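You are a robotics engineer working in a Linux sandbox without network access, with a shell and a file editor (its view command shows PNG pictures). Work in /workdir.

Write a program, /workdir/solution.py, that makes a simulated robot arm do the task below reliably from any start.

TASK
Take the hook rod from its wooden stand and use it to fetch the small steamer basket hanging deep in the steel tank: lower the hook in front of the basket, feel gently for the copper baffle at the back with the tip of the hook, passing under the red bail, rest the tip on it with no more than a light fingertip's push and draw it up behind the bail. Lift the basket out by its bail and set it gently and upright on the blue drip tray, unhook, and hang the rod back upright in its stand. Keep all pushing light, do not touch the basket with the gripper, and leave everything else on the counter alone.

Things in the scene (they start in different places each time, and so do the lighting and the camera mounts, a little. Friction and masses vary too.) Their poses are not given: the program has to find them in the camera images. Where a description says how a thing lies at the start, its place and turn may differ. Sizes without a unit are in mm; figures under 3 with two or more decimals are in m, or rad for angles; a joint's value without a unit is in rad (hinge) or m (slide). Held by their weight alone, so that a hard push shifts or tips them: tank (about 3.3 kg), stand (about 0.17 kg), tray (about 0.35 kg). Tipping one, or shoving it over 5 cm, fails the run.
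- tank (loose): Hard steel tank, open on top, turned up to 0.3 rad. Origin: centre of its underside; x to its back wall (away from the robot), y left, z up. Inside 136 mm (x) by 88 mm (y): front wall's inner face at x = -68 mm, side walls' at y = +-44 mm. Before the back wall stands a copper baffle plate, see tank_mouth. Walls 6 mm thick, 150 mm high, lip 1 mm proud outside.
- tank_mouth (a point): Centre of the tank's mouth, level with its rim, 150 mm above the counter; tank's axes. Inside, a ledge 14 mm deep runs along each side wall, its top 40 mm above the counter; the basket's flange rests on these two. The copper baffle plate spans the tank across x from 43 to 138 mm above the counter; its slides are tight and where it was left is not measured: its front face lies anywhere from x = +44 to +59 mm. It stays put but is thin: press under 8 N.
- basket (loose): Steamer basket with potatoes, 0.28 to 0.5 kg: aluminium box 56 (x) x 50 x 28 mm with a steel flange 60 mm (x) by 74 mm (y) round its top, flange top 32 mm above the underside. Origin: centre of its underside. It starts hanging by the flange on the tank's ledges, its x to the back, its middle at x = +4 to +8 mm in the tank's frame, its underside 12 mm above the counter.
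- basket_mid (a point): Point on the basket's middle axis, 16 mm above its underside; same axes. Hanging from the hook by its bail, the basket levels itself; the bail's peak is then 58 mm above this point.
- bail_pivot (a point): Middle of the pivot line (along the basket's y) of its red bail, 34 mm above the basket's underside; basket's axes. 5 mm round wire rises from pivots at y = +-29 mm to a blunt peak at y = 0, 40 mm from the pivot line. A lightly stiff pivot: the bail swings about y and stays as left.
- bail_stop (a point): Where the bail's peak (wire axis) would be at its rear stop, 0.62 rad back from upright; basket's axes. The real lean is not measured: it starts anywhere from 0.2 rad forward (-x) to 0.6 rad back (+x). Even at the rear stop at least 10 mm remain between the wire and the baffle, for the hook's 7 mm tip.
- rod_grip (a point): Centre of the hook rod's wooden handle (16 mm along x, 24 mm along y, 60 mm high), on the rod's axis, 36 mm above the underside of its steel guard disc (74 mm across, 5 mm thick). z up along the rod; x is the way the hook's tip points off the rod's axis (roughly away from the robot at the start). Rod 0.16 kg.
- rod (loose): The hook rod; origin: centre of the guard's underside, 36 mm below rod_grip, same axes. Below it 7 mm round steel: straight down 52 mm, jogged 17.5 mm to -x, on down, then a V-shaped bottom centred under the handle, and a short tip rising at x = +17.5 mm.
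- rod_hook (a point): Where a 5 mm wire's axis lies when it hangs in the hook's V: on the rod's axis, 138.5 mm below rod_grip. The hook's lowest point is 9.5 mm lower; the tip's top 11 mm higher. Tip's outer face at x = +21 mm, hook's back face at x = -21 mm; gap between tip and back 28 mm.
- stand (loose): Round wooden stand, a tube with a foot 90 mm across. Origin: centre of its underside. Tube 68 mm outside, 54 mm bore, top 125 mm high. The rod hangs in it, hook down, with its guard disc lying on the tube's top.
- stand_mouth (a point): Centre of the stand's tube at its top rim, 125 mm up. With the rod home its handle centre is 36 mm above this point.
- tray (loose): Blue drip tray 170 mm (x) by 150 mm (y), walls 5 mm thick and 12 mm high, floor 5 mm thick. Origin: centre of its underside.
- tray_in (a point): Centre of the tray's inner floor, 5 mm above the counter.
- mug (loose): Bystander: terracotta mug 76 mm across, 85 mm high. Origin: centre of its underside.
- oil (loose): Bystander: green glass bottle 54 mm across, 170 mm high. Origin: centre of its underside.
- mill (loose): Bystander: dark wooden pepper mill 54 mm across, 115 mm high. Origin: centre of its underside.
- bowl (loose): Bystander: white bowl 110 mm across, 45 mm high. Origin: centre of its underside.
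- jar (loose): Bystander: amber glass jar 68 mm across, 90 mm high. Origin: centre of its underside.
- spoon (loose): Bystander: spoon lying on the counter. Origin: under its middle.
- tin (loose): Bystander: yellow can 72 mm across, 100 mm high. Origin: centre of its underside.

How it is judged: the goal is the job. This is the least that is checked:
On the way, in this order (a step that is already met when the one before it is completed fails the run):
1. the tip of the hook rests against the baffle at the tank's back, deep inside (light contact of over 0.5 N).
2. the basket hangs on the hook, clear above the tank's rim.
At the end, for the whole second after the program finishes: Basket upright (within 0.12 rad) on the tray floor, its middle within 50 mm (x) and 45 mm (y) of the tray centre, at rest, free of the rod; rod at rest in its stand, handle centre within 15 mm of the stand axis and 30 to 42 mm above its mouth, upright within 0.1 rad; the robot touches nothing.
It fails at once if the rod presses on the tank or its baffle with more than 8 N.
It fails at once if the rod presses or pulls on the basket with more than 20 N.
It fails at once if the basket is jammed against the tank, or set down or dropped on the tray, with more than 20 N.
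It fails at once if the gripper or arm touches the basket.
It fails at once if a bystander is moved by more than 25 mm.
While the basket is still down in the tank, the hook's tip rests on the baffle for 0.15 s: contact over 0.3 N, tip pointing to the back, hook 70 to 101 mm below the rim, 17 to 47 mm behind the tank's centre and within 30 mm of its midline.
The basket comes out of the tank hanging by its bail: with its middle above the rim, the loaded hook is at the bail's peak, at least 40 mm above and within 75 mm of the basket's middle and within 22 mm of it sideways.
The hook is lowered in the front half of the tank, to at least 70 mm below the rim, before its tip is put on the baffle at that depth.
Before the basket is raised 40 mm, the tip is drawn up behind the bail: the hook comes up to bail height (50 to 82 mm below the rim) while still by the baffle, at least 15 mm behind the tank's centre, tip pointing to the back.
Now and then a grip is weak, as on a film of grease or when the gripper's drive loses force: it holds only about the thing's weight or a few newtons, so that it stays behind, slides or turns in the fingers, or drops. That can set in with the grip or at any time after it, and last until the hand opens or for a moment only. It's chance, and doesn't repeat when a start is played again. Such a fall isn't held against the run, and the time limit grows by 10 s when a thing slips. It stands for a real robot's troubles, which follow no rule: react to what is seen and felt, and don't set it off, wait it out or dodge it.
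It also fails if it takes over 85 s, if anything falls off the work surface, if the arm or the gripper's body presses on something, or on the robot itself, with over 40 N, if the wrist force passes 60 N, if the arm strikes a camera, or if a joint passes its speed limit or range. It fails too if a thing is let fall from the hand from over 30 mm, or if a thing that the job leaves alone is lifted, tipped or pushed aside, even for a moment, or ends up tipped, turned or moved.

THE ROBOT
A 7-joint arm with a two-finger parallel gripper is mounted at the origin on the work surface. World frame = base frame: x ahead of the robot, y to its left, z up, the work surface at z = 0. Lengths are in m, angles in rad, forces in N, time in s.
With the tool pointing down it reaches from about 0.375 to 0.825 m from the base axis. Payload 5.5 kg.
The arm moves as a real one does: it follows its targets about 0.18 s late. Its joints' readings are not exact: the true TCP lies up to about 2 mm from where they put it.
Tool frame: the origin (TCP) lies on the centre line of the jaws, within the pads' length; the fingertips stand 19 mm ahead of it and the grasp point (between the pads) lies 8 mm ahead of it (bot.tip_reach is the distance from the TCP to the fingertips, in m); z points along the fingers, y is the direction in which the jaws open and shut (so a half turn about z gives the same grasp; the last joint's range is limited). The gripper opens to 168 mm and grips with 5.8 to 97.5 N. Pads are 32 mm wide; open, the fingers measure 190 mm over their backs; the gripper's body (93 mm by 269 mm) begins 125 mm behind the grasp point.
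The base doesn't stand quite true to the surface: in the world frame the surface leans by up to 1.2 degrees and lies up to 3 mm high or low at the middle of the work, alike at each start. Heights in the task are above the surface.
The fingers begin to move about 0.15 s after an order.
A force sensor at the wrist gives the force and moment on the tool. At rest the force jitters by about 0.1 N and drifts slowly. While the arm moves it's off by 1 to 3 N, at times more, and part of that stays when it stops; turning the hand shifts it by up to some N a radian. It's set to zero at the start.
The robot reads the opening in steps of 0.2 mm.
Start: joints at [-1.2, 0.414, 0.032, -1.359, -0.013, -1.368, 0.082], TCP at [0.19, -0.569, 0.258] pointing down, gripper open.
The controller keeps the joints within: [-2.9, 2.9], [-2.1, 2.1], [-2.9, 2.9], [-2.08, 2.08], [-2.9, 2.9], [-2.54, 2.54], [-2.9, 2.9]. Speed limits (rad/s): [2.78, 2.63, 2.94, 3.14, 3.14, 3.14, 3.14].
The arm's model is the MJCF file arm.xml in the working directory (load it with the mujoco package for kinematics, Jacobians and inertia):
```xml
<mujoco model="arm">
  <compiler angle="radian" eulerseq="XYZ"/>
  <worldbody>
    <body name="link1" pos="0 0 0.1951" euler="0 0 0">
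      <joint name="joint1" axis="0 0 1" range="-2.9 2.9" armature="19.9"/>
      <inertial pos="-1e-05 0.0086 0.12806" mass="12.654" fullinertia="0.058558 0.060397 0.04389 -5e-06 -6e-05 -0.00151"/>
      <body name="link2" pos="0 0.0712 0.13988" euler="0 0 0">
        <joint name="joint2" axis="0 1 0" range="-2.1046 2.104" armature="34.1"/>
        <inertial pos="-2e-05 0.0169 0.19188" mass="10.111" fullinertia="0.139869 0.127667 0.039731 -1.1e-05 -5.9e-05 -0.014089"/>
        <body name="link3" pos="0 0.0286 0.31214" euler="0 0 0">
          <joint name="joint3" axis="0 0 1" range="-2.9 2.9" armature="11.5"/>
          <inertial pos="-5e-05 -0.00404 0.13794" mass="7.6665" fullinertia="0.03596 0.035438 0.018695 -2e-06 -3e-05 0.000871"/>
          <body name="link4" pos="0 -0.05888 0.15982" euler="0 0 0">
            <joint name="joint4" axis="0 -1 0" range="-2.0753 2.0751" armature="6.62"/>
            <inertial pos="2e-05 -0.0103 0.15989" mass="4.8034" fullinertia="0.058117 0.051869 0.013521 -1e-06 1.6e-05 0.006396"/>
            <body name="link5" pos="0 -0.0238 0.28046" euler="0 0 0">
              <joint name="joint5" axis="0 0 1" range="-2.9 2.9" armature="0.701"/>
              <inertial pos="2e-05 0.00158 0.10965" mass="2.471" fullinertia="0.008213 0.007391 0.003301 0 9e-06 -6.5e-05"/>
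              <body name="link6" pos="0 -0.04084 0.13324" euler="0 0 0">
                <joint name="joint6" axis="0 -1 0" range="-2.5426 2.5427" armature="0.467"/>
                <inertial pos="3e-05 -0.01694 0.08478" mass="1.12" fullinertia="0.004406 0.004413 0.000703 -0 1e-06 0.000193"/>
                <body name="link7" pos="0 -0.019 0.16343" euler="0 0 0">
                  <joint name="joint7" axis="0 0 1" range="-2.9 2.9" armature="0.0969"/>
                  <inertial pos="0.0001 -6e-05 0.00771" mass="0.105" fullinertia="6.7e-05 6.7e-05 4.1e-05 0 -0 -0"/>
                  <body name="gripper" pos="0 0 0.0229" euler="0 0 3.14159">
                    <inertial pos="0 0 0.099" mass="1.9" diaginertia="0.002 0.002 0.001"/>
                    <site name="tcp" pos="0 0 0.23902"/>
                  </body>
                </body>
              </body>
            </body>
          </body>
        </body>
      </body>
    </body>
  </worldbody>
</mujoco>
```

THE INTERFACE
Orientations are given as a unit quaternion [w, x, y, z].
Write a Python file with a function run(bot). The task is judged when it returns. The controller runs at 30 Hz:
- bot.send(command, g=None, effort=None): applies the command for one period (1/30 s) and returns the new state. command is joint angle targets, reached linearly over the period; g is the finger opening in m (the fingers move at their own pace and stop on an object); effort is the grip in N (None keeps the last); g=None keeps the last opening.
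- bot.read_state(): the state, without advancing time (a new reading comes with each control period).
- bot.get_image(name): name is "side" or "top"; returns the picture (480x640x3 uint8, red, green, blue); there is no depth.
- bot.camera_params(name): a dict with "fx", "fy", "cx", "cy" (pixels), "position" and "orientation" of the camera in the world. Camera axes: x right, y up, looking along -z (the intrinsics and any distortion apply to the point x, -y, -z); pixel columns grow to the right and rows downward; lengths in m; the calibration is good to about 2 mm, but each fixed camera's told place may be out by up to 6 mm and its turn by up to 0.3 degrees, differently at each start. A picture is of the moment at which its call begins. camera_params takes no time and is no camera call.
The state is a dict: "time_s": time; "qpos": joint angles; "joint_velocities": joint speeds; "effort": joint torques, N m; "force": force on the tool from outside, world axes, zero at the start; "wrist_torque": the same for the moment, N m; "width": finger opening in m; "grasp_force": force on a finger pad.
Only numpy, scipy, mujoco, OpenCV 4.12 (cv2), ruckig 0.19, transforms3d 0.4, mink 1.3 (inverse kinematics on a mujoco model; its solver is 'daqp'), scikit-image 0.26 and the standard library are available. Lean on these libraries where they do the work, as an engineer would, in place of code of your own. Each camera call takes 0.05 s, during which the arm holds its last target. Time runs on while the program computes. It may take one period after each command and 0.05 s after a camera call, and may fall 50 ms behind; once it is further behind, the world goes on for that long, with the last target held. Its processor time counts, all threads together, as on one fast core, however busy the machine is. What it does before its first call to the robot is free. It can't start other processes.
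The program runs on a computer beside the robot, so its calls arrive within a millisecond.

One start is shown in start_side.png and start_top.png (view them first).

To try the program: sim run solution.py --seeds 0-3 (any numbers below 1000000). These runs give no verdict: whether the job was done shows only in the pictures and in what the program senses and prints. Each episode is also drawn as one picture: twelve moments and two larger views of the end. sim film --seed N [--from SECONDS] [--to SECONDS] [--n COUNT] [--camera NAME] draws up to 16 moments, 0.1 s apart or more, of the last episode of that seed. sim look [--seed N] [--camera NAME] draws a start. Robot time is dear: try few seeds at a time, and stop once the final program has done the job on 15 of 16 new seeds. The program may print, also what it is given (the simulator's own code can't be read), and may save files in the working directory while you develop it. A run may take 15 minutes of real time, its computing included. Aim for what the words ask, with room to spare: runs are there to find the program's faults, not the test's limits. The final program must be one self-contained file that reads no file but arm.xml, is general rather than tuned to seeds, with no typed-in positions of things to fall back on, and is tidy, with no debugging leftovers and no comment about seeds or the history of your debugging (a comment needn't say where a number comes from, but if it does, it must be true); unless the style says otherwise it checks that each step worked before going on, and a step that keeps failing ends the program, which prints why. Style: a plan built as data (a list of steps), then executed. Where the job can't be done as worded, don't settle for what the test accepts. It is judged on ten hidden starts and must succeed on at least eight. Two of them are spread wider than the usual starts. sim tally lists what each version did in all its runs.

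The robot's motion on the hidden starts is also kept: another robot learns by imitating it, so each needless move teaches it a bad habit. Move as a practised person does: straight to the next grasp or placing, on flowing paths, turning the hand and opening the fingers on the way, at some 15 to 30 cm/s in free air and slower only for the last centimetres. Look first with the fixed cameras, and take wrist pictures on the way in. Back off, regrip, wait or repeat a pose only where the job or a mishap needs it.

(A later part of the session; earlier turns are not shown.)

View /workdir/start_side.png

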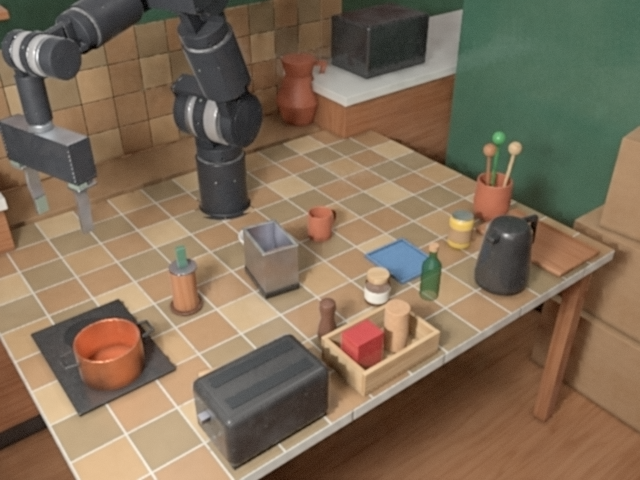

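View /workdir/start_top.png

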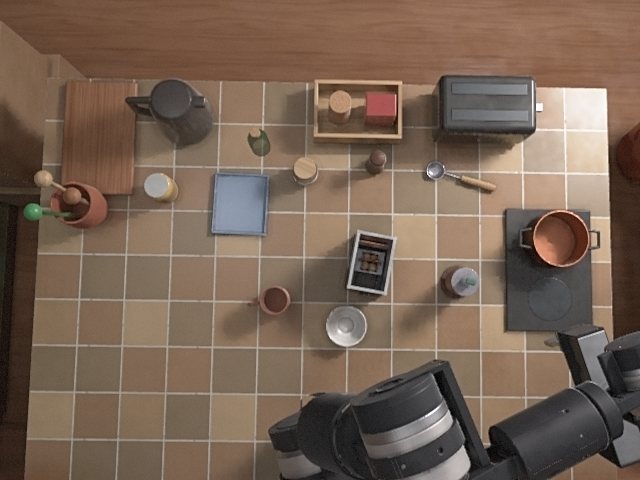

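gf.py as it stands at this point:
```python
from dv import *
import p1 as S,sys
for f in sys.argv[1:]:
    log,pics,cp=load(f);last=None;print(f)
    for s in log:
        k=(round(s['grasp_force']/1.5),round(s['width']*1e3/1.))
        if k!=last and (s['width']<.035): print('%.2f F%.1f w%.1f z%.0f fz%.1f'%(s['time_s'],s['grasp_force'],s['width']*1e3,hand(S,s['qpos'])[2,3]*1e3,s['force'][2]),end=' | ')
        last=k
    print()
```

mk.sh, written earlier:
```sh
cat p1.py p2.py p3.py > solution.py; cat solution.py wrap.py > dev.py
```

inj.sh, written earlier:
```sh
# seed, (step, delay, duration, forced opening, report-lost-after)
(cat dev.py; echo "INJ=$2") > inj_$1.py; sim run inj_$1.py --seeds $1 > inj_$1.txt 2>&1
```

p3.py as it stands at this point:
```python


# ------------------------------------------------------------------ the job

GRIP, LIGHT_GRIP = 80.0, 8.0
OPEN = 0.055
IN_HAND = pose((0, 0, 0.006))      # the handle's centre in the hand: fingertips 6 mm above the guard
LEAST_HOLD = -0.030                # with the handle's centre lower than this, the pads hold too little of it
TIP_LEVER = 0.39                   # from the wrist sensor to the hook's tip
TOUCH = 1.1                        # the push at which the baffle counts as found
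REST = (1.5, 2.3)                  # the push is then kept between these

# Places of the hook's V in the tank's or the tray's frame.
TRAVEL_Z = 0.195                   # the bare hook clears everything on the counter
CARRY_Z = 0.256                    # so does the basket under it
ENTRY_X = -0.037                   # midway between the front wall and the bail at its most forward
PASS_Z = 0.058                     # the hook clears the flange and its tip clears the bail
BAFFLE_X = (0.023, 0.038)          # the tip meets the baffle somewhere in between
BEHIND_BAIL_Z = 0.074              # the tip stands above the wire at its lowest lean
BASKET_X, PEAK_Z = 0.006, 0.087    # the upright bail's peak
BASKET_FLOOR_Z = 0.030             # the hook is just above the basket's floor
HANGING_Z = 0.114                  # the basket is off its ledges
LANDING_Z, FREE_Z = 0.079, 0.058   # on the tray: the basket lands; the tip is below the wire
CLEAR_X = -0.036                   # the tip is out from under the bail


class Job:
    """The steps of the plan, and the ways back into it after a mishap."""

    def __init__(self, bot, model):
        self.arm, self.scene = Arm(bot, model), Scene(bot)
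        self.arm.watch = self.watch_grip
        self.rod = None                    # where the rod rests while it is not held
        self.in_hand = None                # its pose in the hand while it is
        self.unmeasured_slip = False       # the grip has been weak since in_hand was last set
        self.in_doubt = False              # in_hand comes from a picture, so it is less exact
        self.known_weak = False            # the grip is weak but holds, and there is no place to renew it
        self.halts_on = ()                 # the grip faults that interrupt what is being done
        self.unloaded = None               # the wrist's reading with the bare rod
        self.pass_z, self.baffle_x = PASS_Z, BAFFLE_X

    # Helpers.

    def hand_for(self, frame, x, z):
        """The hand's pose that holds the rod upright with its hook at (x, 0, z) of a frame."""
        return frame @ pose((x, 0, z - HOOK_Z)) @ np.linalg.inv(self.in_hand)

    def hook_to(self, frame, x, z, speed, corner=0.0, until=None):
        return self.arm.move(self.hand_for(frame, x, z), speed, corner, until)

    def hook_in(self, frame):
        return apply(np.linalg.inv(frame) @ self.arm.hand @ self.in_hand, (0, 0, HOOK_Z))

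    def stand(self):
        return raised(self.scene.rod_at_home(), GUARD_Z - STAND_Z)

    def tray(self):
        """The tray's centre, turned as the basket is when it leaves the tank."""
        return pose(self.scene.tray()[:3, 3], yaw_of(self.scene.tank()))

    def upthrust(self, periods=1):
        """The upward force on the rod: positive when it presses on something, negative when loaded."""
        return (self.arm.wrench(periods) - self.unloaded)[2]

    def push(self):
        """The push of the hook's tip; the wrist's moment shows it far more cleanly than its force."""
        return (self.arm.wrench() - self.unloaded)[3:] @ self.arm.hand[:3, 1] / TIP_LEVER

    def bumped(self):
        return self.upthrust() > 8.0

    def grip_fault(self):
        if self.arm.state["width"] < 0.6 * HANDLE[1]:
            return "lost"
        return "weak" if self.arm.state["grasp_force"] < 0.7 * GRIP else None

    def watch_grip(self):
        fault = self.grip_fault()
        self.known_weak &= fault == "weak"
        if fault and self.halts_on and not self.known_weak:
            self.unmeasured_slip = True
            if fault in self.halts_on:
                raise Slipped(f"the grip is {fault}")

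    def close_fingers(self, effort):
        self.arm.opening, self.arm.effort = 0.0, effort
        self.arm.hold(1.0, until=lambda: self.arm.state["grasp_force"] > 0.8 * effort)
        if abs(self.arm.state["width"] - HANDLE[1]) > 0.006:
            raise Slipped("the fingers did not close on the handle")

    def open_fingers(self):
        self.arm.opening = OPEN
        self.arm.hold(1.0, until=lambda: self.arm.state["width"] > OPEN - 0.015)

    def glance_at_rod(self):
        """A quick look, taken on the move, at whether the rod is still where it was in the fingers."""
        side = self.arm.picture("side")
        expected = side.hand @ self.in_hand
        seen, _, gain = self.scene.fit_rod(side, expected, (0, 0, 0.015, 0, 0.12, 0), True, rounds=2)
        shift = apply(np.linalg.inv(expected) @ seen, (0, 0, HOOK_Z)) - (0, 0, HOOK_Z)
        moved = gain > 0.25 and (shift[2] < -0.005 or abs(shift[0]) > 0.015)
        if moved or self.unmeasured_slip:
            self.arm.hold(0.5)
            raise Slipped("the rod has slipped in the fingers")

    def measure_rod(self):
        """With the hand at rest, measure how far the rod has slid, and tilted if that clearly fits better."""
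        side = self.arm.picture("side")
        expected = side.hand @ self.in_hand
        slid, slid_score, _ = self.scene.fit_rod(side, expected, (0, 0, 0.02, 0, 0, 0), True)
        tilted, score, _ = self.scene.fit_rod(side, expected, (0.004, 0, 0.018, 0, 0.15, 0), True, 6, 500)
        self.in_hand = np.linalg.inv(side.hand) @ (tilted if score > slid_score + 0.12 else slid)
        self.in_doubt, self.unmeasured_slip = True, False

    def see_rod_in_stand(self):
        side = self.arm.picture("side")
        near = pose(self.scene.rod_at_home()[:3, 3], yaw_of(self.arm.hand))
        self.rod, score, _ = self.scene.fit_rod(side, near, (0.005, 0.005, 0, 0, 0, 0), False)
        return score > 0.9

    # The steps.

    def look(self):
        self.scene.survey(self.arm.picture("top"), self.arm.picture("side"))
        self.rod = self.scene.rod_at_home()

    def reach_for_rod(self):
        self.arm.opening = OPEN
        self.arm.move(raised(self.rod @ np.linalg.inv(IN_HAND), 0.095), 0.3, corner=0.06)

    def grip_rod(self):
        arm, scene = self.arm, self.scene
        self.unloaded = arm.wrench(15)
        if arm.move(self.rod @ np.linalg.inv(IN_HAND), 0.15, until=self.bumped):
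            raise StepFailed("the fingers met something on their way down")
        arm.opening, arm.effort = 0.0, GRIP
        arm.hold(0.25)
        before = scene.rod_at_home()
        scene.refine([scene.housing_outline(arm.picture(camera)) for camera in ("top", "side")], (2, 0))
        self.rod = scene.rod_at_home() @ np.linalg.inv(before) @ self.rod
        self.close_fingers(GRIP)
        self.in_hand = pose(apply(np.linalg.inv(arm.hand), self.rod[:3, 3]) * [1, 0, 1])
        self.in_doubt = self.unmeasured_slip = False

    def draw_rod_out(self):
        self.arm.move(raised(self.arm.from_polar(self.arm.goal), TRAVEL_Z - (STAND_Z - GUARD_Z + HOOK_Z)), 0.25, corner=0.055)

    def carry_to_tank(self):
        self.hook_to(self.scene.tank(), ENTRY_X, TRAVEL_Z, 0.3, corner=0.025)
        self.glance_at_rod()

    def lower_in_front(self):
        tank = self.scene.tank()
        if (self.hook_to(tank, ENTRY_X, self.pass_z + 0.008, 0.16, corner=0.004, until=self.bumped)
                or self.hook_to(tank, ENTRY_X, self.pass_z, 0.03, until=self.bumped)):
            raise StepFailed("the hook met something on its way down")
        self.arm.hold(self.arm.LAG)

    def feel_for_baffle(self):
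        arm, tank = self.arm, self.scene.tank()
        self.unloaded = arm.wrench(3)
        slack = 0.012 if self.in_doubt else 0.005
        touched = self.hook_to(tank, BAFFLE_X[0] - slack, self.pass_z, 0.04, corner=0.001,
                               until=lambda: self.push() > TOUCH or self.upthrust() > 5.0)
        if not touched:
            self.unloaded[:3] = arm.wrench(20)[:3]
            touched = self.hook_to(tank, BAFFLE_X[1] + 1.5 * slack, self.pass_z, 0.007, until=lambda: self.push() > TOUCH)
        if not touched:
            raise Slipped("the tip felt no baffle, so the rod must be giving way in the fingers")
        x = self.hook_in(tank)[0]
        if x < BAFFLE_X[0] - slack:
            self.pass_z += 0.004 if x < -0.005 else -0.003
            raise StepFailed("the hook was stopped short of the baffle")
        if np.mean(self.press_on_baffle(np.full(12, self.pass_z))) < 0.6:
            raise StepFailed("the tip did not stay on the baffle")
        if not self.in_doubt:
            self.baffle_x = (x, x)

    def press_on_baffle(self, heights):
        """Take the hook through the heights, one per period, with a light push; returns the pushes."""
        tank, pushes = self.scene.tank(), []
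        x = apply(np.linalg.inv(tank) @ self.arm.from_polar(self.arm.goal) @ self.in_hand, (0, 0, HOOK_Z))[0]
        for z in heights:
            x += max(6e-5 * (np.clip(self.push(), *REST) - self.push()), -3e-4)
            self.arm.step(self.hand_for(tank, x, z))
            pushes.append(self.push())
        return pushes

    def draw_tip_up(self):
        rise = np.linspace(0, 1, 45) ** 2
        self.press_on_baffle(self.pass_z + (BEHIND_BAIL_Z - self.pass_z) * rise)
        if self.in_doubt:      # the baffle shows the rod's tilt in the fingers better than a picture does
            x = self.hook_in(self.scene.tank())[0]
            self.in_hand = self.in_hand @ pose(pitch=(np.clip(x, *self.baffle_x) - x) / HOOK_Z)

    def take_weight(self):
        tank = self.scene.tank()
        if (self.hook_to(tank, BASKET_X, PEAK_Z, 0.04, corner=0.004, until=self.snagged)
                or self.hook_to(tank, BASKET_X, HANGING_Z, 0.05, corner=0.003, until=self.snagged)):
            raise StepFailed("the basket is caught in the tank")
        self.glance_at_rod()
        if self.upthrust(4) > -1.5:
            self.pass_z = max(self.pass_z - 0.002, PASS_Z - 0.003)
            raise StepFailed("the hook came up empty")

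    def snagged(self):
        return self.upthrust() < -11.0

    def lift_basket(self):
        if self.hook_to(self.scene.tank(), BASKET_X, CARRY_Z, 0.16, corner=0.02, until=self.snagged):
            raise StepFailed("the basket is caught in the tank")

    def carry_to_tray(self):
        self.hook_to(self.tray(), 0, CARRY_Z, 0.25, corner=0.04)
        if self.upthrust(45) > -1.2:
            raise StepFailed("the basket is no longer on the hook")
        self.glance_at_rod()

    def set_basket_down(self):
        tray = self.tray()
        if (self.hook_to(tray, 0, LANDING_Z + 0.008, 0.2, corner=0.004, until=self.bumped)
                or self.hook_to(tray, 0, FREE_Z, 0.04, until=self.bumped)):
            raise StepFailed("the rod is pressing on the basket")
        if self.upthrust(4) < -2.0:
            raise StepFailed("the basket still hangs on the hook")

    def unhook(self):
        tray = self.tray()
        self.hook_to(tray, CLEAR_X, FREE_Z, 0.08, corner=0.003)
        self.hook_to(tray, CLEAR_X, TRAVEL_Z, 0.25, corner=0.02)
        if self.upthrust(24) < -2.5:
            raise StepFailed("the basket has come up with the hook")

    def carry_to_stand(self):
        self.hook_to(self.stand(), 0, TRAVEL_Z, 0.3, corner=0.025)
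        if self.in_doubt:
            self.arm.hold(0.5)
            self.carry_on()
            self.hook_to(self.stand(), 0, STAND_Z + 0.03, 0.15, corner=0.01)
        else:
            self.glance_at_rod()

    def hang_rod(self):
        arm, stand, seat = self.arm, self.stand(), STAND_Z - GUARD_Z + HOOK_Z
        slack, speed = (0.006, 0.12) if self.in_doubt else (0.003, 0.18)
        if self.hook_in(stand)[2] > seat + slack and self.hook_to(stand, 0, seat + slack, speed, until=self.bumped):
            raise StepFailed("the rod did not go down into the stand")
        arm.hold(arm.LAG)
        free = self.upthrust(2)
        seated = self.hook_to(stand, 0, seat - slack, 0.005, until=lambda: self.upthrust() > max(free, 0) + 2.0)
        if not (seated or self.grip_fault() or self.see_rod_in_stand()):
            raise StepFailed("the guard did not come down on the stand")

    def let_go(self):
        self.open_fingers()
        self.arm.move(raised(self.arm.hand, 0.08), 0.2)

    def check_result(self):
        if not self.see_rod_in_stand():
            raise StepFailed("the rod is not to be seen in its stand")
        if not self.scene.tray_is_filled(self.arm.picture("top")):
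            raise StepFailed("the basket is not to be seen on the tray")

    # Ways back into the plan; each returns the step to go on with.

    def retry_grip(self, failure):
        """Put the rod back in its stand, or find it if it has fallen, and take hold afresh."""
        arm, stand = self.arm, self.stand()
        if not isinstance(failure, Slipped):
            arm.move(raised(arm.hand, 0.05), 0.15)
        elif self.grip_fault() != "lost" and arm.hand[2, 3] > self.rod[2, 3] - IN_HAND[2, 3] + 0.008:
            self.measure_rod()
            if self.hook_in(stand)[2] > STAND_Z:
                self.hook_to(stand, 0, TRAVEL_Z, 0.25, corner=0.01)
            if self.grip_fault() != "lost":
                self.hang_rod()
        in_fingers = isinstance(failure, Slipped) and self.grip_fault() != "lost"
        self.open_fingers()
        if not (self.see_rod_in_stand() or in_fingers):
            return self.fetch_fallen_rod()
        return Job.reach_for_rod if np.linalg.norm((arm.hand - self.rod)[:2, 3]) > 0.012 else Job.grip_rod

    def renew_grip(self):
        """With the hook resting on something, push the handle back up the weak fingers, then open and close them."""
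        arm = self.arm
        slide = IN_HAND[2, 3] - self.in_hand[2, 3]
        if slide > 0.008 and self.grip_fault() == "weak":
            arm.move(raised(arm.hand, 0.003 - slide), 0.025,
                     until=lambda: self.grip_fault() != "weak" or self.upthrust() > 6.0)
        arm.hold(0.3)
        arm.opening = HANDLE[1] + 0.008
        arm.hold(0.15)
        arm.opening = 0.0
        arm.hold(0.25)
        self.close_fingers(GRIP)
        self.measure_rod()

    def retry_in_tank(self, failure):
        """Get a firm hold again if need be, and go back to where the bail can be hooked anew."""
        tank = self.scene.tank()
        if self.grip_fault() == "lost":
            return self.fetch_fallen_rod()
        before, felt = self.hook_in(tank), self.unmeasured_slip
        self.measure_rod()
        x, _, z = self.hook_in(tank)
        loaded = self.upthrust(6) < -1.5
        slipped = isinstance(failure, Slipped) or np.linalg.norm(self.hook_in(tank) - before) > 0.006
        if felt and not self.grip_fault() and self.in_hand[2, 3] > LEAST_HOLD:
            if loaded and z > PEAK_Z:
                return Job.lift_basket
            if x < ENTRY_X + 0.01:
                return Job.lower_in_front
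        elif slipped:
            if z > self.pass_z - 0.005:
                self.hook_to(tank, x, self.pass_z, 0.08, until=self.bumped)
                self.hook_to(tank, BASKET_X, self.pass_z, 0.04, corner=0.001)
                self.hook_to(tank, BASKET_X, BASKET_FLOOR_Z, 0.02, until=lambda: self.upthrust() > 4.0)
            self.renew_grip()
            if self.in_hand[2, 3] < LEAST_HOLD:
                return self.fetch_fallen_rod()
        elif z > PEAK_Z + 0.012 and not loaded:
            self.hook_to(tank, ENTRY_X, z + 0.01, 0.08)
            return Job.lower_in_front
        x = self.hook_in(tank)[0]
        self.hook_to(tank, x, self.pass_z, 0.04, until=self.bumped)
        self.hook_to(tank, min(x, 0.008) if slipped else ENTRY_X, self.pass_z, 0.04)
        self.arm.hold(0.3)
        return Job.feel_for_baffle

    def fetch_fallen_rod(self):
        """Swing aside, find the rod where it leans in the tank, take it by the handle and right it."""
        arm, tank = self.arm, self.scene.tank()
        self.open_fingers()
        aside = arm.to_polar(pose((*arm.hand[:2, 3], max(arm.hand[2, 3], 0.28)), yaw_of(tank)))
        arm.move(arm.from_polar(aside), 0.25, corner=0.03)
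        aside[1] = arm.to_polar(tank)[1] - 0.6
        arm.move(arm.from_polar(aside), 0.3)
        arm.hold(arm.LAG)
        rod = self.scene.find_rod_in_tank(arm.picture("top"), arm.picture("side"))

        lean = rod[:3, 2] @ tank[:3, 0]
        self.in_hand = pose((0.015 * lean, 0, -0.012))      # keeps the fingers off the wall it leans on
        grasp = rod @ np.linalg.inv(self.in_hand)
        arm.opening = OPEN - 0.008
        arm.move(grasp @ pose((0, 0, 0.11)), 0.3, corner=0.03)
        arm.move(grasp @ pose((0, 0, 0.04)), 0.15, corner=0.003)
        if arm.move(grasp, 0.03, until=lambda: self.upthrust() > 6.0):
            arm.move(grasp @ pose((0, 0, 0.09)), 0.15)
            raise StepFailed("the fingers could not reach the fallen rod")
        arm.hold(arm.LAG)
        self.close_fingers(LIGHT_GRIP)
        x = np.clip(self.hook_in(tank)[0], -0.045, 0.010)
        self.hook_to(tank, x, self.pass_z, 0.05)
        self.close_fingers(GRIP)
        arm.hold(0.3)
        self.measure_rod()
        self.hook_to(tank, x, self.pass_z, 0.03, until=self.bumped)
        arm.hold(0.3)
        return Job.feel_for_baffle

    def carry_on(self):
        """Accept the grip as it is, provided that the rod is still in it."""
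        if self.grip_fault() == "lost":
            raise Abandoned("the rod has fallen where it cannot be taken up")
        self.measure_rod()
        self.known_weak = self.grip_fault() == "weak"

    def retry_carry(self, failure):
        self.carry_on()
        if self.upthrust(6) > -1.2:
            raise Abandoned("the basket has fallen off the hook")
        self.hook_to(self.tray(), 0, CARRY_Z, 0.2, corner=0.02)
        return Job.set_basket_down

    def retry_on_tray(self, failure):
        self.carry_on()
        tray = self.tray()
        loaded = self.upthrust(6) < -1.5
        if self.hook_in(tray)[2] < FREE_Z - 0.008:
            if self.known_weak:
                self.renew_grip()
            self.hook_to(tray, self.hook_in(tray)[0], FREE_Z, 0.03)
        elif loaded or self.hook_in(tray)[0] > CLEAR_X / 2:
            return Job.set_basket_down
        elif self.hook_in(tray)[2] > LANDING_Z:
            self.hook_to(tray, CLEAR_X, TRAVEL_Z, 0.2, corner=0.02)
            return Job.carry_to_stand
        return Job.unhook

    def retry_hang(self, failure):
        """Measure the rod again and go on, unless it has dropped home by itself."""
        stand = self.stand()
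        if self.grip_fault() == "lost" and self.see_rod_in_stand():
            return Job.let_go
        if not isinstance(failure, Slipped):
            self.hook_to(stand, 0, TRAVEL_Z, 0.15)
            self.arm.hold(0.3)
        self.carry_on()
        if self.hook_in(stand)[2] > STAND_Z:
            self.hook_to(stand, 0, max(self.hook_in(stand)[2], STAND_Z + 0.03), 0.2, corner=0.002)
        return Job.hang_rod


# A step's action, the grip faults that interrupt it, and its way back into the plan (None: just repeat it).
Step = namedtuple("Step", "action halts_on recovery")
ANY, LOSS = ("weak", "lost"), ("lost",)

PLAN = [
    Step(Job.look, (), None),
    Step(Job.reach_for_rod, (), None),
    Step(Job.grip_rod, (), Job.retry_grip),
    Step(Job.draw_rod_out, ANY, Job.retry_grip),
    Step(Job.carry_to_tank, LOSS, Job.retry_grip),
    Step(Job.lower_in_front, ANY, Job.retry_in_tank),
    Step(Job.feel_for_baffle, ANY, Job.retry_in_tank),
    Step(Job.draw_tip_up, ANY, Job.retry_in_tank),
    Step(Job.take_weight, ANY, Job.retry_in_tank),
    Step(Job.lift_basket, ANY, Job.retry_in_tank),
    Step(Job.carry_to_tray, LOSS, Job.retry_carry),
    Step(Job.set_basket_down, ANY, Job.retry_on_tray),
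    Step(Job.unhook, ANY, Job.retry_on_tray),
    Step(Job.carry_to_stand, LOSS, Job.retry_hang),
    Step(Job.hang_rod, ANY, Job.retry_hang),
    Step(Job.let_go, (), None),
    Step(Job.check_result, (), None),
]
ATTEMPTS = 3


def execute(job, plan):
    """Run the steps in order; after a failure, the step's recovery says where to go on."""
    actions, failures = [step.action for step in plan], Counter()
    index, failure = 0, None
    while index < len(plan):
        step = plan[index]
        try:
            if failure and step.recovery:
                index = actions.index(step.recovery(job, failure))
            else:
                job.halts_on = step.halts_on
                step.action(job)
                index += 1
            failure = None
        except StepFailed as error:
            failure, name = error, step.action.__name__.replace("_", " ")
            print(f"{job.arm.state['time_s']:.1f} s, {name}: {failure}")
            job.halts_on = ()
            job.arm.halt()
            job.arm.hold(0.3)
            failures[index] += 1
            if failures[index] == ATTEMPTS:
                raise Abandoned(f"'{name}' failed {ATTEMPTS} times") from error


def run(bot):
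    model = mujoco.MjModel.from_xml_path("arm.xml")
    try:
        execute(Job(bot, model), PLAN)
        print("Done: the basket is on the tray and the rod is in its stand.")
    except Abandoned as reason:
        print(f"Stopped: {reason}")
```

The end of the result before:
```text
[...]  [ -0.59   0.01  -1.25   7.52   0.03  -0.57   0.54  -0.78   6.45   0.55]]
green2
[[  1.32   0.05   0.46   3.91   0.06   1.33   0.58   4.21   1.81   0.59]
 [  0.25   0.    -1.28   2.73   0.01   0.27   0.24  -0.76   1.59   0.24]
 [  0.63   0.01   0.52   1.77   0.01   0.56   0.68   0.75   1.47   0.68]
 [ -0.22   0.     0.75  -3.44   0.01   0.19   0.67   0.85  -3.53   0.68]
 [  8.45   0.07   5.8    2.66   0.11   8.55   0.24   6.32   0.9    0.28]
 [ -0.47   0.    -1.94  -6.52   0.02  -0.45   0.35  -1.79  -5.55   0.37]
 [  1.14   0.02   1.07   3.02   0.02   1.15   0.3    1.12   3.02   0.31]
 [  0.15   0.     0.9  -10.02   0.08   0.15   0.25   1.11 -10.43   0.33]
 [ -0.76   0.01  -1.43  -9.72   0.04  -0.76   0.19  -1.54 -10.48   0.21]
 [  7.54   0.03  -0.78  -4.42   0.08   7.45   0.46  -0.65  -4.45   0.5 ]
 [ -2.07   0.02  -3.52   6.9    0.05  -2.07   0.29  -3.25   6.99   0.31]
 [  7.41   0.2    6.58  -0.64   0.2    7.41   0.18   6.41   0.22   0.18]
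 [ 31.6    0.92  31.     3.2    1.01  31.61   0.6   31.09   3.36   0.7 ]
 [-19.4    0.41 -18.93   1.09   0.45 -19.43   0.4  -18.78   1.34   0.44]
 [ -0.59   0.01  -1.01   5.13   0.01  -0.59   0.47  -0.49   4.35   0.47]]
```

```bash
cd /workdir; python - <<'E'
s=open('p3.py').read()
s=s.replace('''        slid, slid_score, _ = self.scene''','''        slid, slid_score, gain = self.scene''')
s=s.replace('''        self.in_hand = np.linalg.inv(side.hand) @ (tilted if score > slid_score + 0.12 else slid)
''','''        seen = tilted if score > slid_score + 0.12 else slid if gain > 0.1 else expected
        self.in_hand = np.linalg.inv(side.hand) @ seen
''')
s=s.replace('''            arm.move(raised(arm.hand, 0.003 - slide), 0.025,
                     until=lambda: self.grip_fault() != "weak" or self.upthrust() > 6.0)
        arm.hold(0.3)
''','''            arm.move(raised(arm.hand, 0.003 - slide), 0.025,
                     until=lambda: self.grip_fault() != "weak" or self.upthrust() > 6.0)
        arm.hold(0.3)
        self.in_hand = raised(self.in_hand, height - arm.hand[2, 3])
''').replace("        slide = IN_HAND[2, 3] - self.in_hand[2, 3]\n","        height, slide = arm.hand[2, 3], IN_HAND[2, 3] - self.in_hand[2, 3]\n")
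s=s.replace('''                self.hook_to(tank, BASKET_X, BASKET_FLOOR_Z, 0.02, until=lambda: self.upthrust() > 4.0)
''','''                self.hook_to(tank, BASKET_X, BASKET_FLOOR_Z, 0.02, until=lambda: self.upthrust() > 4.0)
                self.arm.hold(0.3)
''')
s=s.replace('''        x = self.hook_in(tank)[0]
        self.hook_to(tank, x, self.pass_z, 0.04, until=self.bumped)
        self.hook_to(tank, min(x, 0.008) if slipped else ENTRY_X, self.pass_z, 0.04)
        self.arm.hold(0.3)
        return Job.feel_for_baffle
''','''        return self.line_up(BASKET_X if slipped else ENTRY_X)

    def line_up(self, most_x):
        """Bring the hook to the height at which it passes under the bail, no further back than most_x."""
        tank = self.scene.tank()
        self.hook_to(tank, self.hook_in(tank)[0], self.pass_z, 0.04, until=self.bumped)
        self.arm.hold(0.3)
        self.measure_rod()
        self.hook_to(tank, np.clip(self.hook_in(tank)[0], ENTRY_X, most_x), self.pass_z, 0.04, until=self.bumped)
        self.arm.hold(0.3)
        return Job.feel_for_baffle
''')
a=s.index("        rod = self.scene.find_rod_in_tank");b=s.index("    def carry_on")
s=s[:a]+'''        rod = np.linalg.inv(tank) @ self.scene.find_rod_in_tank(arm.picture("top"), arm.picture("side"))

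        # The hand follows only part of the lean; held lightly, the rod pivots between the pads for the rest.
        lean = np.arcsin(rod[0, 2])
        self.in_hand = pose((0.012 * lean, 0, -0.020))
        grasp = tank @ pose(apply(rod, (0, 0, 0.012)), pitch=np.clip(lean, -0.22, 0.22)) @ pose((-0.012 * lean, 0, 0.008))
        arm.opening = OPEN - 0.008
        arm.move(raised(grasp, 0.10), 0.3, corner=0.03)
        arm.move(raised(grasp, 0.035), 0.15, corner=0.003)
        if arm.move(grasp, 0.03, until=lambda: self.upthrust() > 6.0):
            arm.move(raised(grasp, 0.10), 0.15)
            raise StepFailed("the fingers could not reach the fallen rod")
        arm.hold(arm.LAG)
        self.close_fingers(LIGHT_GRIP)
        x, _, z = apply(rod, (0, 0, HOOK_Z))
        self.hook_to(tank, np.clip(x, -0.043, 0.020), z + 0.010, 0.05)
        arm.hold(arm.LAG)
        self.close_fingers(GRIP)
        return self.line_up(BASKET_X)

'''+s[b:]
s=s.replace("GRIP, LIGHT_GRIP = 80.0, 8.0","GRIP, LIGHT_GRIP = 80.0, 6.0")
s=s.replace('''        if self.grip_fault() == "lost":
            return self.fetch_fallen_rod()
        before''','''        if self.grip_fault() == "lost" or self.arm.opening > 0:
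            return self.fetch_fallen_rod()
        before''')
open('p3.py','w').write(s)
E
sh mk.sh
sh inj.sh 3 "('lift_basket',0.15,99,.028,.35)"; sh inj.sh 4 "('draw_tip_up',0.3,99,0.,0)";  sh inj.sh 5 "('lower_in_front',1.1,99,.028,0.3)"; sh inj.sh 6 "('carry_to_tray',0.5,0.07,.03,0)"; cat inj_[3456].txt | grep -v drawn
```

```text
seed 3: ran (49.48 s, 0.95 s of it while the program computed)
  peaks (forces smoothed over 0.04 s; joint_speed as a share of its limit): {'wrist_N': 12.6, 'joint_speed': 0.25}
  printed:
    logs/81132.pkl
       5.8 fit held=1 d=[ 0.   0.  -1.4] rot=[ 0.    0.01 -0.  ] score 1.60 gain 0.07
       10.7 press x=25.6 [1.5 1.9 2. ] max 2.0
       12.2 press x=25.8 [ 1.9  1.9  2.   1.3  2.   1.3 -0.   0.   0.9  1.5  2.   2.4] max 2.4
       13.4 fit held=1 d=[ 0.  -0.   1.4] rot=[0.   0.06 0.  ] score 0.82 gain 0.05
       13.4 up(4) -3.7  >13.4 lift_basket
    13.7 s, lift basket: the grip is weak
    20.8 s, lift basket: the fingers could not reach the fallen rod
       30.6 fit held=1 d=[-0.   0.   6.2] rot=[ 0. -0. -0.] score 0.76 gain 0.24
       30.7 fit held=1 d=[-4.8 -0.   3.7] rot=[-0.   -0.07 -0.  ] score 0.79 gain 0.27
      >31.4 feel_for_baffle
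       32.3 press x=11.6 [1.8 1.6 1.1] max 1.8
      >32.3 draw_tip_up
       33.8 press x=12.3 [1.1 1.2 1.2 1.2 1.2 1.1 1.2 1.5 1.7 1.8 1.9 1.9] max 1.9
      >33.8 take_weight
       34.9 fit held=1 d=[ 0.   0.  -1.5] rot=[0.   0.14 0.  ] score 0.64 gain 0.12
       34.9 up(4) -3.9  >34.9 lift_basket
      >35.9 carry_to_tray
       37.2 up(45) -3.0   37.3 fit held=1 d=[ 0.  -0.  -3.4] rot=[ 0.    0.06 -0.  ] score 1.16 gain 0.27
      >37.3 set_basket_down
       39.3 up(4) -0.3  >39.3 unhook
       40.6 up(24) -0.8  >40.6 carry_to_stand
       44.1 fit held=1 d=[ 0.  -0.  -0.5] rot=[-0. -0. -0.] score 1.77 gain 0.00
       44.3 fit held=1 d=[-3.4  0.  -1.9] rot=[-0.   -0.04 -0.  ] score 1.83 gain 0.07
      >44.8 hang_rod
      >47.0 let_go
      >48.1 check_result
       48.1 fit held=0 d=[-2.9  0.3  0. ] rot=[0. 0. 0.] score 1.10 gain 0.02
    Done: the basket is on the tray and the rod is in its stand.
1 run
seed 4: ran (35.83 s, 0.75 s of it while the program computed)
  peaks (forces smoothed over 0.04 s; joint_speed as a share of its limit): {'wrist_N': 6.23, 'joint_speed': 0.27}
  printed:
    logs/81621.pkl
       5.3 fit held=1 d=[ 0.   0.  -0.5] rot=[-0.    0.03 -0.  ] score 1.36 gain 0.06
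       10.0 press x=24.7 [1.6 2.  2.1] max 2.1
      >10.0 draw_tip_up
    10.5 s, draw tip up: the grip is weak
       10.9 fit held=1 d=[-0.   0.  -1.4] rot=[0. 0. 0.] score 0.72 gain 0.01
       11.0 fit held=1 d=[-3.5  0.  -3. ] rot=[-0.   -0.07  0.  ] score 0.75 gain 0.05
       11.0 up(6) -0.3   14.3 fit held=1 d=[ 0. -0.  0.] rot=[-0. -0. -0.] score 0.79 gain 0.00
       14.5 fit held=1 d=[0.1 0.  0.1] rot=[ 0.  0. -0.] score 0.79 gain 0.00
       15.7 fit held=1 d=[ 0.  -0.  -5.8] rot=[ 0. -0.  0.] score 0.84 gain 0.17
       15.8 fit held=1 d=[-1.5 -0.  -7. ] rot=[-0.    0.05 -0.  ] score 0.85 gain 0.18
      >16.5 feel_for_baffle
       19.4 press x=24.9 [1.6 2.  2. ] max 2.0
      >19.4 draw_tip_up
       20.9 press x=25.1 [2.  2.  1.1 1.  1.6 1.2 0.1 0.5 1.3 1.8 2.2 2.5] max 2.5
      >20.9 take_weight
       22.0 fit held=1 d=[-0.   0.   3.6] rot=[0.   0.09 0.  ] score 0.71 gain 0.03
       22.0 up(4) -2.7  >22.0 lift_basket
      >23.0 carry_to_tray
       24.0 up(45) -3.0   24.1 fit held=1 d=[ 0.   0.  -0.7] rot=[0.   0.04 0.  ] score 1.51 gain 0.10
      >24.1 set_basket_down
       26.1 up(4) 0.5  >26.1 unhook
       27.4 up(24) -0.7  >27.4 carry_to_stand
       29.7 fit held=1 d=[ 0.   0.  -0.7] rot=[-0.  0. -0.] score 1.45 gain 0.01
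       29.9 fit held=1 d=[-0.   0.  -0.5] rot=[-0.    0.02 -0.  ] score 1.46 gain 0.02
      >30.3 hang_rod
      >33.3 let_go
      >34.4 check_result
       34.5 fit held=0 d=[-1.1 -0.2  0. ] rot=[0. 0. 0.] score 1.24 gain 0.01
    Done: the basket is on the tray and the rod is in its stand.
1 run
seed 5: ran (51.08 s, 1.23 s of it while the program computed)
  peaks (forces smoothed over 0.04 s; joint_speed as a share of its limit): {'wrist_N': 36.12, 'joint_speed': 0.18}
  printed:
    logs/52510.pkl
       7.4 fit held=1 d=[ 0.   0.  -0.7] rot=[ 0.   -0.01 -0.  ] score 1.54 gain 0.03
    7.9 s, carry to tank: the rod has slipped in the fingers
       8.3 fit held=1 d=[ 0.   0.  -2.1] rot=[ 0. -0. -0.] score 1.50 gain 0.06
       8.6 fit held=1 d=[ 0.9  0.  -1.6] rot=[ 0.   -0.01  0.  ] score 1.51 gain 0.07
       13.1 fit held=0 d=[2.5 2.  0. ] rot=[ 0.  0. -0.] score 1.10 gain 0.20
       15.7 fit held=1 d=[0.  0.  1.5] rot=[-0.    0.01  0.  ] score 1.63 gain 0.06
      >15.7 lower_in_front
    17.0 s, lower in front: the grip is weak
    26.4 s, lower in front: the fingers did not close on the handle
       26.8 fit held=1 d=[-0.  -0.  -3.9] rot=[-0.  0.  0.] score 0.95 gain 0.03
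       26.9 fit held=1 d=[12.2 -0.  -6.1] rot=[ 0.   -0.04  0.  ] score 1.08 gain 0.16
       26.9 up(6) -3.1   28.5 fit held=1 d=[0.  0.  0.9] rot=[-0. -0.  0.] score 1.42 gain 0.01
       28.6 fit held=1 d=[-3.5  0.  -3.1] rot=[ 0.   -0.11  0.  ] score 1.45 gain 0.04
      >29.0 feel_for_baffle
    36.5 s, feel for baffle: the tip felt no baffle, so the rod must be giving way in the fingers
       36.9 fit held=1 d=[ 0.  -0.   0.9] rot=[0. 0. 0.] score 1.35 gain 0.00
       37.0 fit held=1 d=[ 2.2 -0.   1.7] rot=[-0.    0.14  0.  ] score 1.43 gain 0.08
       37.0 up(6) 0.142.1 s, feel for baffle: the fingers did not close on the handle
    49.5 s, feel for baffle: the fingers could not reach the fallen rod
    Stopped: 'feel for baffle' failed 3 times
1 run
seed 6: ran (19.71 s, 0.17 s of it while the program computed)
  peaks (forces smoothed over 0.04 s; joint_speed as a share of its limit): {'wrist_N': 6.71, 'joint_speed': 0.2}
  printed:
    logs/73283.pkl
       6.9 fit held=1 d=[ 0.   0.  -1.1] rot=[ 0. -0. -0.] score 1.39 gain 0.02
       13.3 press x=36.5 [1.6 2.  2. ] max 2.0
       14.8 press x=36.6 [ 2.   2.   2.   2.3  3.   1.4 -0.   0.   0.3  1.2  1.8  2.3] max 3.0
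       16.3 fit held=1 d=[ 0.  -0.  -1.7] rot=[-0.    0.06  0.  ] score 0.90 gain 0.02
       16.3 up(4) -3.2  >17.2 carry_to_tray
    18.1 s, carry to tray: the grip is lost
    Stopped: the rod has fallen where it cannot be taken up
1 run
```

```bash
cd /workdir; python gf.py logs/52510.pkl | cut -c1-400
sh inj.sh 6 "('carry_to_tray',0.3,0.03,.0238,0)"; sh inj.sh 7 "('draw_rod_out',0.25,99,.028,.3)";  sh inj.sh 8 "('hang_rod',0.6,99,.028,0.3)"; sh inj.sh 9 "('unhook',0.0,0.03,.0238,0)"; sh inj.sh 10 "None; PASS_Z=.058; _i=Job.__init__; Job.__init__=lambda s,*a:(_i(s,*a),setattr(s,'pass_z',.068))[0]"; cat inj_{6,7,8,9,10}.txt | grep -v drawn
```

```text
logs/52510.pkl
5.59 F80.0 w23.5 z155 fz3.8 | 6.89 F25.3 w23.9 z325 fz-2.7 | 6.92 F12.7 w23.9 z326 fz-2.0 | 6.96 F10.7 w23.9 z327 fz-2.6 | 6.99 F80.0 w23.5 z328 fz-1.9 | 12.95 F0.0 w24.3 z158 fz1.0 | 12.98 F0.0 w28.3 z158 fz0.3 | 13.02 F0.0 w34.0 z158 fz-0.1 | 13.87 F80.0 w23.5 z153 fz-1.5 | 16.98 F0.0 w24.3 z201 fz0.1 | 17.02 F11.0 w26.1 z199 fz0.7 | 17.05 F11.0 w27.1 z198 fz-0.8 | 17.08 F11.0 w27.5 z197 fz-1.1 
seed 6: ran (31.41 s, 0.62 s of it while the program computed)
  peaks (forces smoothed over 0.04 s; joint_speed as a share of its limit): {'wrist_N': 14.93, 'joint_speed': 0.2}
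  printed:
    logs/73283.pkl
       6.9 fit held=1 d=[ 0.   0.  -1.1] rot=[ 0. -0. -0.] score 1.39 gain 0.02
       13.3 press x=36.5 [1.6 2.  2. ] max 2.0
       14.8 press x=36.6 [ 2.   2.   2.   2.3  3.   1.4 -0.   0.   0.3  1.2  1.8  2.3] max 3.0
       16.3 fit held=1 d=[ 0.  -0.  -1.7] rot=[-0.    0.06  0.  ] score 0.90 gain 0.02
       16.3 up(4) -3.2  >17.2 carry_to_tray
       18.2 up(45) -3.5   18.3 fit held=1 d=[0.  0.  0.9] rot=[-0.    0.02 -0.  ] score 1.87 gain 0.05
    18.8 s, carry to tray: the rod has slipped in the fingers
       19.1 fit held=1 d=[0.  0.  2.5] rot=[-0.  0. -0.] score 2.12 gain 0.05
       19.4 fit held=1 d=[ 1.1 -0.   2.9] rot=[0.   0.01 0.  ] score 2.14 gain 0.07
       19.4 up(6) -3.8  >19.4 set_basket_down
       21.4 up(4) -0.1  >21.4 unhook
       22.7 up(24) -0.8  >22.7 carry_to_stand
       25.2 fit held=1 d=[-0.   0.  -2.6] rot=[ 0. -0. -0.] score 1.47 gain 0.08
       25.4 fit held=1 d=[-0.8  0.  -2.7] rot=[ 0. -0. -0.] score 1.47 gain 0.08
      >25.8 hang_rod
      >28.9 let_go
      >30.0 check_result
       30.1 fit held=0 d=[ 1.3 -4.2  0. ] rot=[0. 0. 0.] score 0.96 gain 0.04
    Done: the basket is on the tray and the rod is in its stand.
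1 run
seed 7: ran (30.51 s, 0.16 s of it while the program computed)
  peaks (forces smoothed over 0.04 s; joint_speed as a share of its limit): {'wrist_N': 10.42, 'joint_speed': 0.2}
  printed:
    logs/64588.pkl
      >3.1 draw_rod_out
    3.5 s, draw rod out: the grip is weak
       4.1 fit held=0 d=[-0.3  0.3  0. ] rot=[0. 0. 0.] score 1.04 gain 0.00
      >4.1 grip_rod
      >5.0 draw_rod_out
      >5.7 carry_to_tank
       7.7 fit held=1 d=[ 0.  -0.   2.4] rot=[-0.    0.06  0.  ] score 1.52 gain 0.32
      >7.7 lower_in_front
      >9.4 feel_for_baffle
       14.6 press x=39.7 [1.6 2.  2. ] max 2.0
      >14.6 draw_tip_up
       16.1 press x=40.0 [2.  2.  1.8 1.1 1.8 1.1 0.  0.  1.1 1.7 2.2 2.5] max 2.5
      >16.1 take_weight
       17.6 fit held=1 d=[0.  0.  3.5] rot=[ 0.    0.13 -0.  ] score 0.93 gain 0.13
       17.6 up(4) -4.6  >17.6 lift_basket
      >18.5 carry_to_tray
       19.4 up(45) -3.3   19.5 fit held=1 d=[-0.  0.  1.] rot=[-0.    0.08  0.  ] score 1.33 gain 0.21
      >19.5 set_basket_down
       21.5 up(4) -0.0  >21.5 unhook
       22.8 up(24) -0.7  >22.8 carry_to_stand
       25.5 fit held=1 d=[0.  0.  3.1] rot=[-0.    0.05 -0.  ] score 1.71 gain 0.19
      >25.5 hang_rod
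      >28.0 let_go
      >29.1 check_result
       29.2 fit held=0 d=[-3.2  1.5  0. ] rot=[0. 0. 0.] score 1.13 gain 0.08
    Done: the basket is on the tray and the rod is in its stand.
1 run
seed 8: ran (29.12 s, 0.17 s of it while the program computed)
  peaks (forces smoothed over 0.04 s; joint_speed as a share of its limit): {'wrist_N': 6.47, 'joint_speed': 0.19}
  printed:
    logs/13603.pkl
       7.1 fit held=1 d=[ 0.  -0.  -0.2] rot=[-0. -0.  0.] score 1.05 gain -0.00
       13.6 press x=37.1 [1.7 2.  2. ] max 2.0
       15.1 press x=37.3 [2.  2.  1.1 1.  1.8 1.  0.1 0.2 1.3 1.9 2.3 2.6] max 2.6
       16.6 fit held=1 d=[ 0.   0.  -2.5] rot=[ 0.    0.01 -0.  ] score 0.66 gain 0.07
       16.6 up(4) -4.5   19.4 up(45) -3.1   19.4 fit held=1 d=[ 0.  -0.   1.7] rot=[-0.    0.01 -0.  ] score 1.86 gain 0.03
       21.5 up(4) -0.6   22.8 up(24) -1.4   25.5 fit held=1 d=[ 0.  -0.  -1.6] rot=[-0.    0.02 -0.  ] score 0.96 gain 0.08
      >25.5 hang_rod
    26.2 s, hang rod: the grip is weak
       26.6 fit held=0 d=[ -3.5 -10.9   0. ] rot=[0. 0. 0.] score 1.11 gain 0.23
      >26.6 let_go
      >27.7 check_result
       27.8 fit held=0 d=[ -3.8 -10.3   0. ] rot=[0. 0. 0.] score 1.10 gain 0.24
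    Done: the basket is on the tray and the rod is in its stand.
1 run
seed 9: ran (33.23 s, 0.48 s of it while the program computed)
  peaks (forces smoothed over 0.04 s; joint_speed as a share of its limit): {'wrist_N': 8.65, 'joint_speed': 0.19}
  printed:
    logs/62665.pkl
       7.9 fit held=1 d=[ 0.  -0.   1.5] rot=[-0.   -0.03 -0.  ] score 1.40 gain 0.14
       12.9 press x=26.7 [1.5 1.9 2. ] max 2.0
       14.4 press x=27.1 [2.  1.6 0.3 0.4 0.9 0.8 0.8 1.8 2.3 2.6 2.9 3. ] max 3.0
       15.6 fit held=1 d=[-0.  -0.  -0.5] rot=[-0.   -0.11 -0.  ] score 0.77 gain 0.05
       15.6 up(4) -4.5   18.2 up(45) -4.2   18.2 fit held=1 d=[0.  0.  0.5] rot=[-0.   -0.06 -0.  ] score 1.49 gain 0.27
       20.3 up(4) 0.1  >20.3 unhook
    20.5 s, unhook: the grip is weak
       20.8 fit held=1 d=[ 0.   0.  -0.3] rot=[-0.  0. -0.] score 0.95 gain 0.00
       20.9 fit held=1 d=[1.1 0.  0.6] rot=[-0.   -0.07 -0.  ] score 1.02 gain 0.08
       20.9 up(6) 0.3  >20.9 set_basket_down
       22.3 up(4) -0.1  >22.3 unhook
       23.6 up(24) -0.3  >23.6 carry_to_stand
       27.0 fit held=1 d=[0.  0.  0.6] rot=[-0. -0. -0.] score 1.69 gain 0.01
       27.2 fit held=1 d=[0.2 0.  0.7] rot=[-0.    0.01  0.  ] score 1.69 gain 0.02
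      >27.6 hang_rod
      >30.7 let_go
      >31.8 check_result
       31.9 fit held=0 d=[0.3 0.6 0. ] rot=[ 0.  0. -0.] score 1.09 gain 0.00
    Done: the basket is on the tray and the rod is in its stand.
1 run
seed 10: ran (26.21 s, 0.17 s of it while the program computed)
  peaks (forces smoothed over 0.04 s; joint_speed as a share of its limit): {'wrist_N': 10.96, 'joint_speed': 0.27}
  printed:
    logs/78452.pkl
       5.0 fit held=1 d=[ 0. -0.  2.] rot=[ 0.   -0.01 -0.  ] score 1.31 gain 0.04
       9.9 press x=26.5 [1.7 2.1 2.1] max 2.1
       11.4 press x=26.9 [2.1 2.1 0.7 0.3 0.6 0.8 0.8 1.9 2.5 2.8 3.  3. ] max 3.0
       12.6 fit held=1 d=[0.  0.  0.7] rot=[-0.   -0.03 -0.  ] score 0.70 gain 0.02
       12.6 up(4) -4.8   15.3 up(45) -5.0   15.4 fit held=1 d=[0.  0.  0.7] rot=[-0.    0.04  0.  ] score 1.55 gain 0.11
       17.4 up(4) 0.1   18.7 up(24) -1.1   21.3 fit held=1 d=[-0.   0.   1.8] rot=[ 0.   -0.01 -0.  ] score 1.29 gain 0.05
       24.9 fit held=0 d=[ 0.4 -0.5  0. ] rot=[0. 0. 0.] score 1.09 gain 0.00
    Done: the basket is on the tray and the rod is in its stand.
1 run
```

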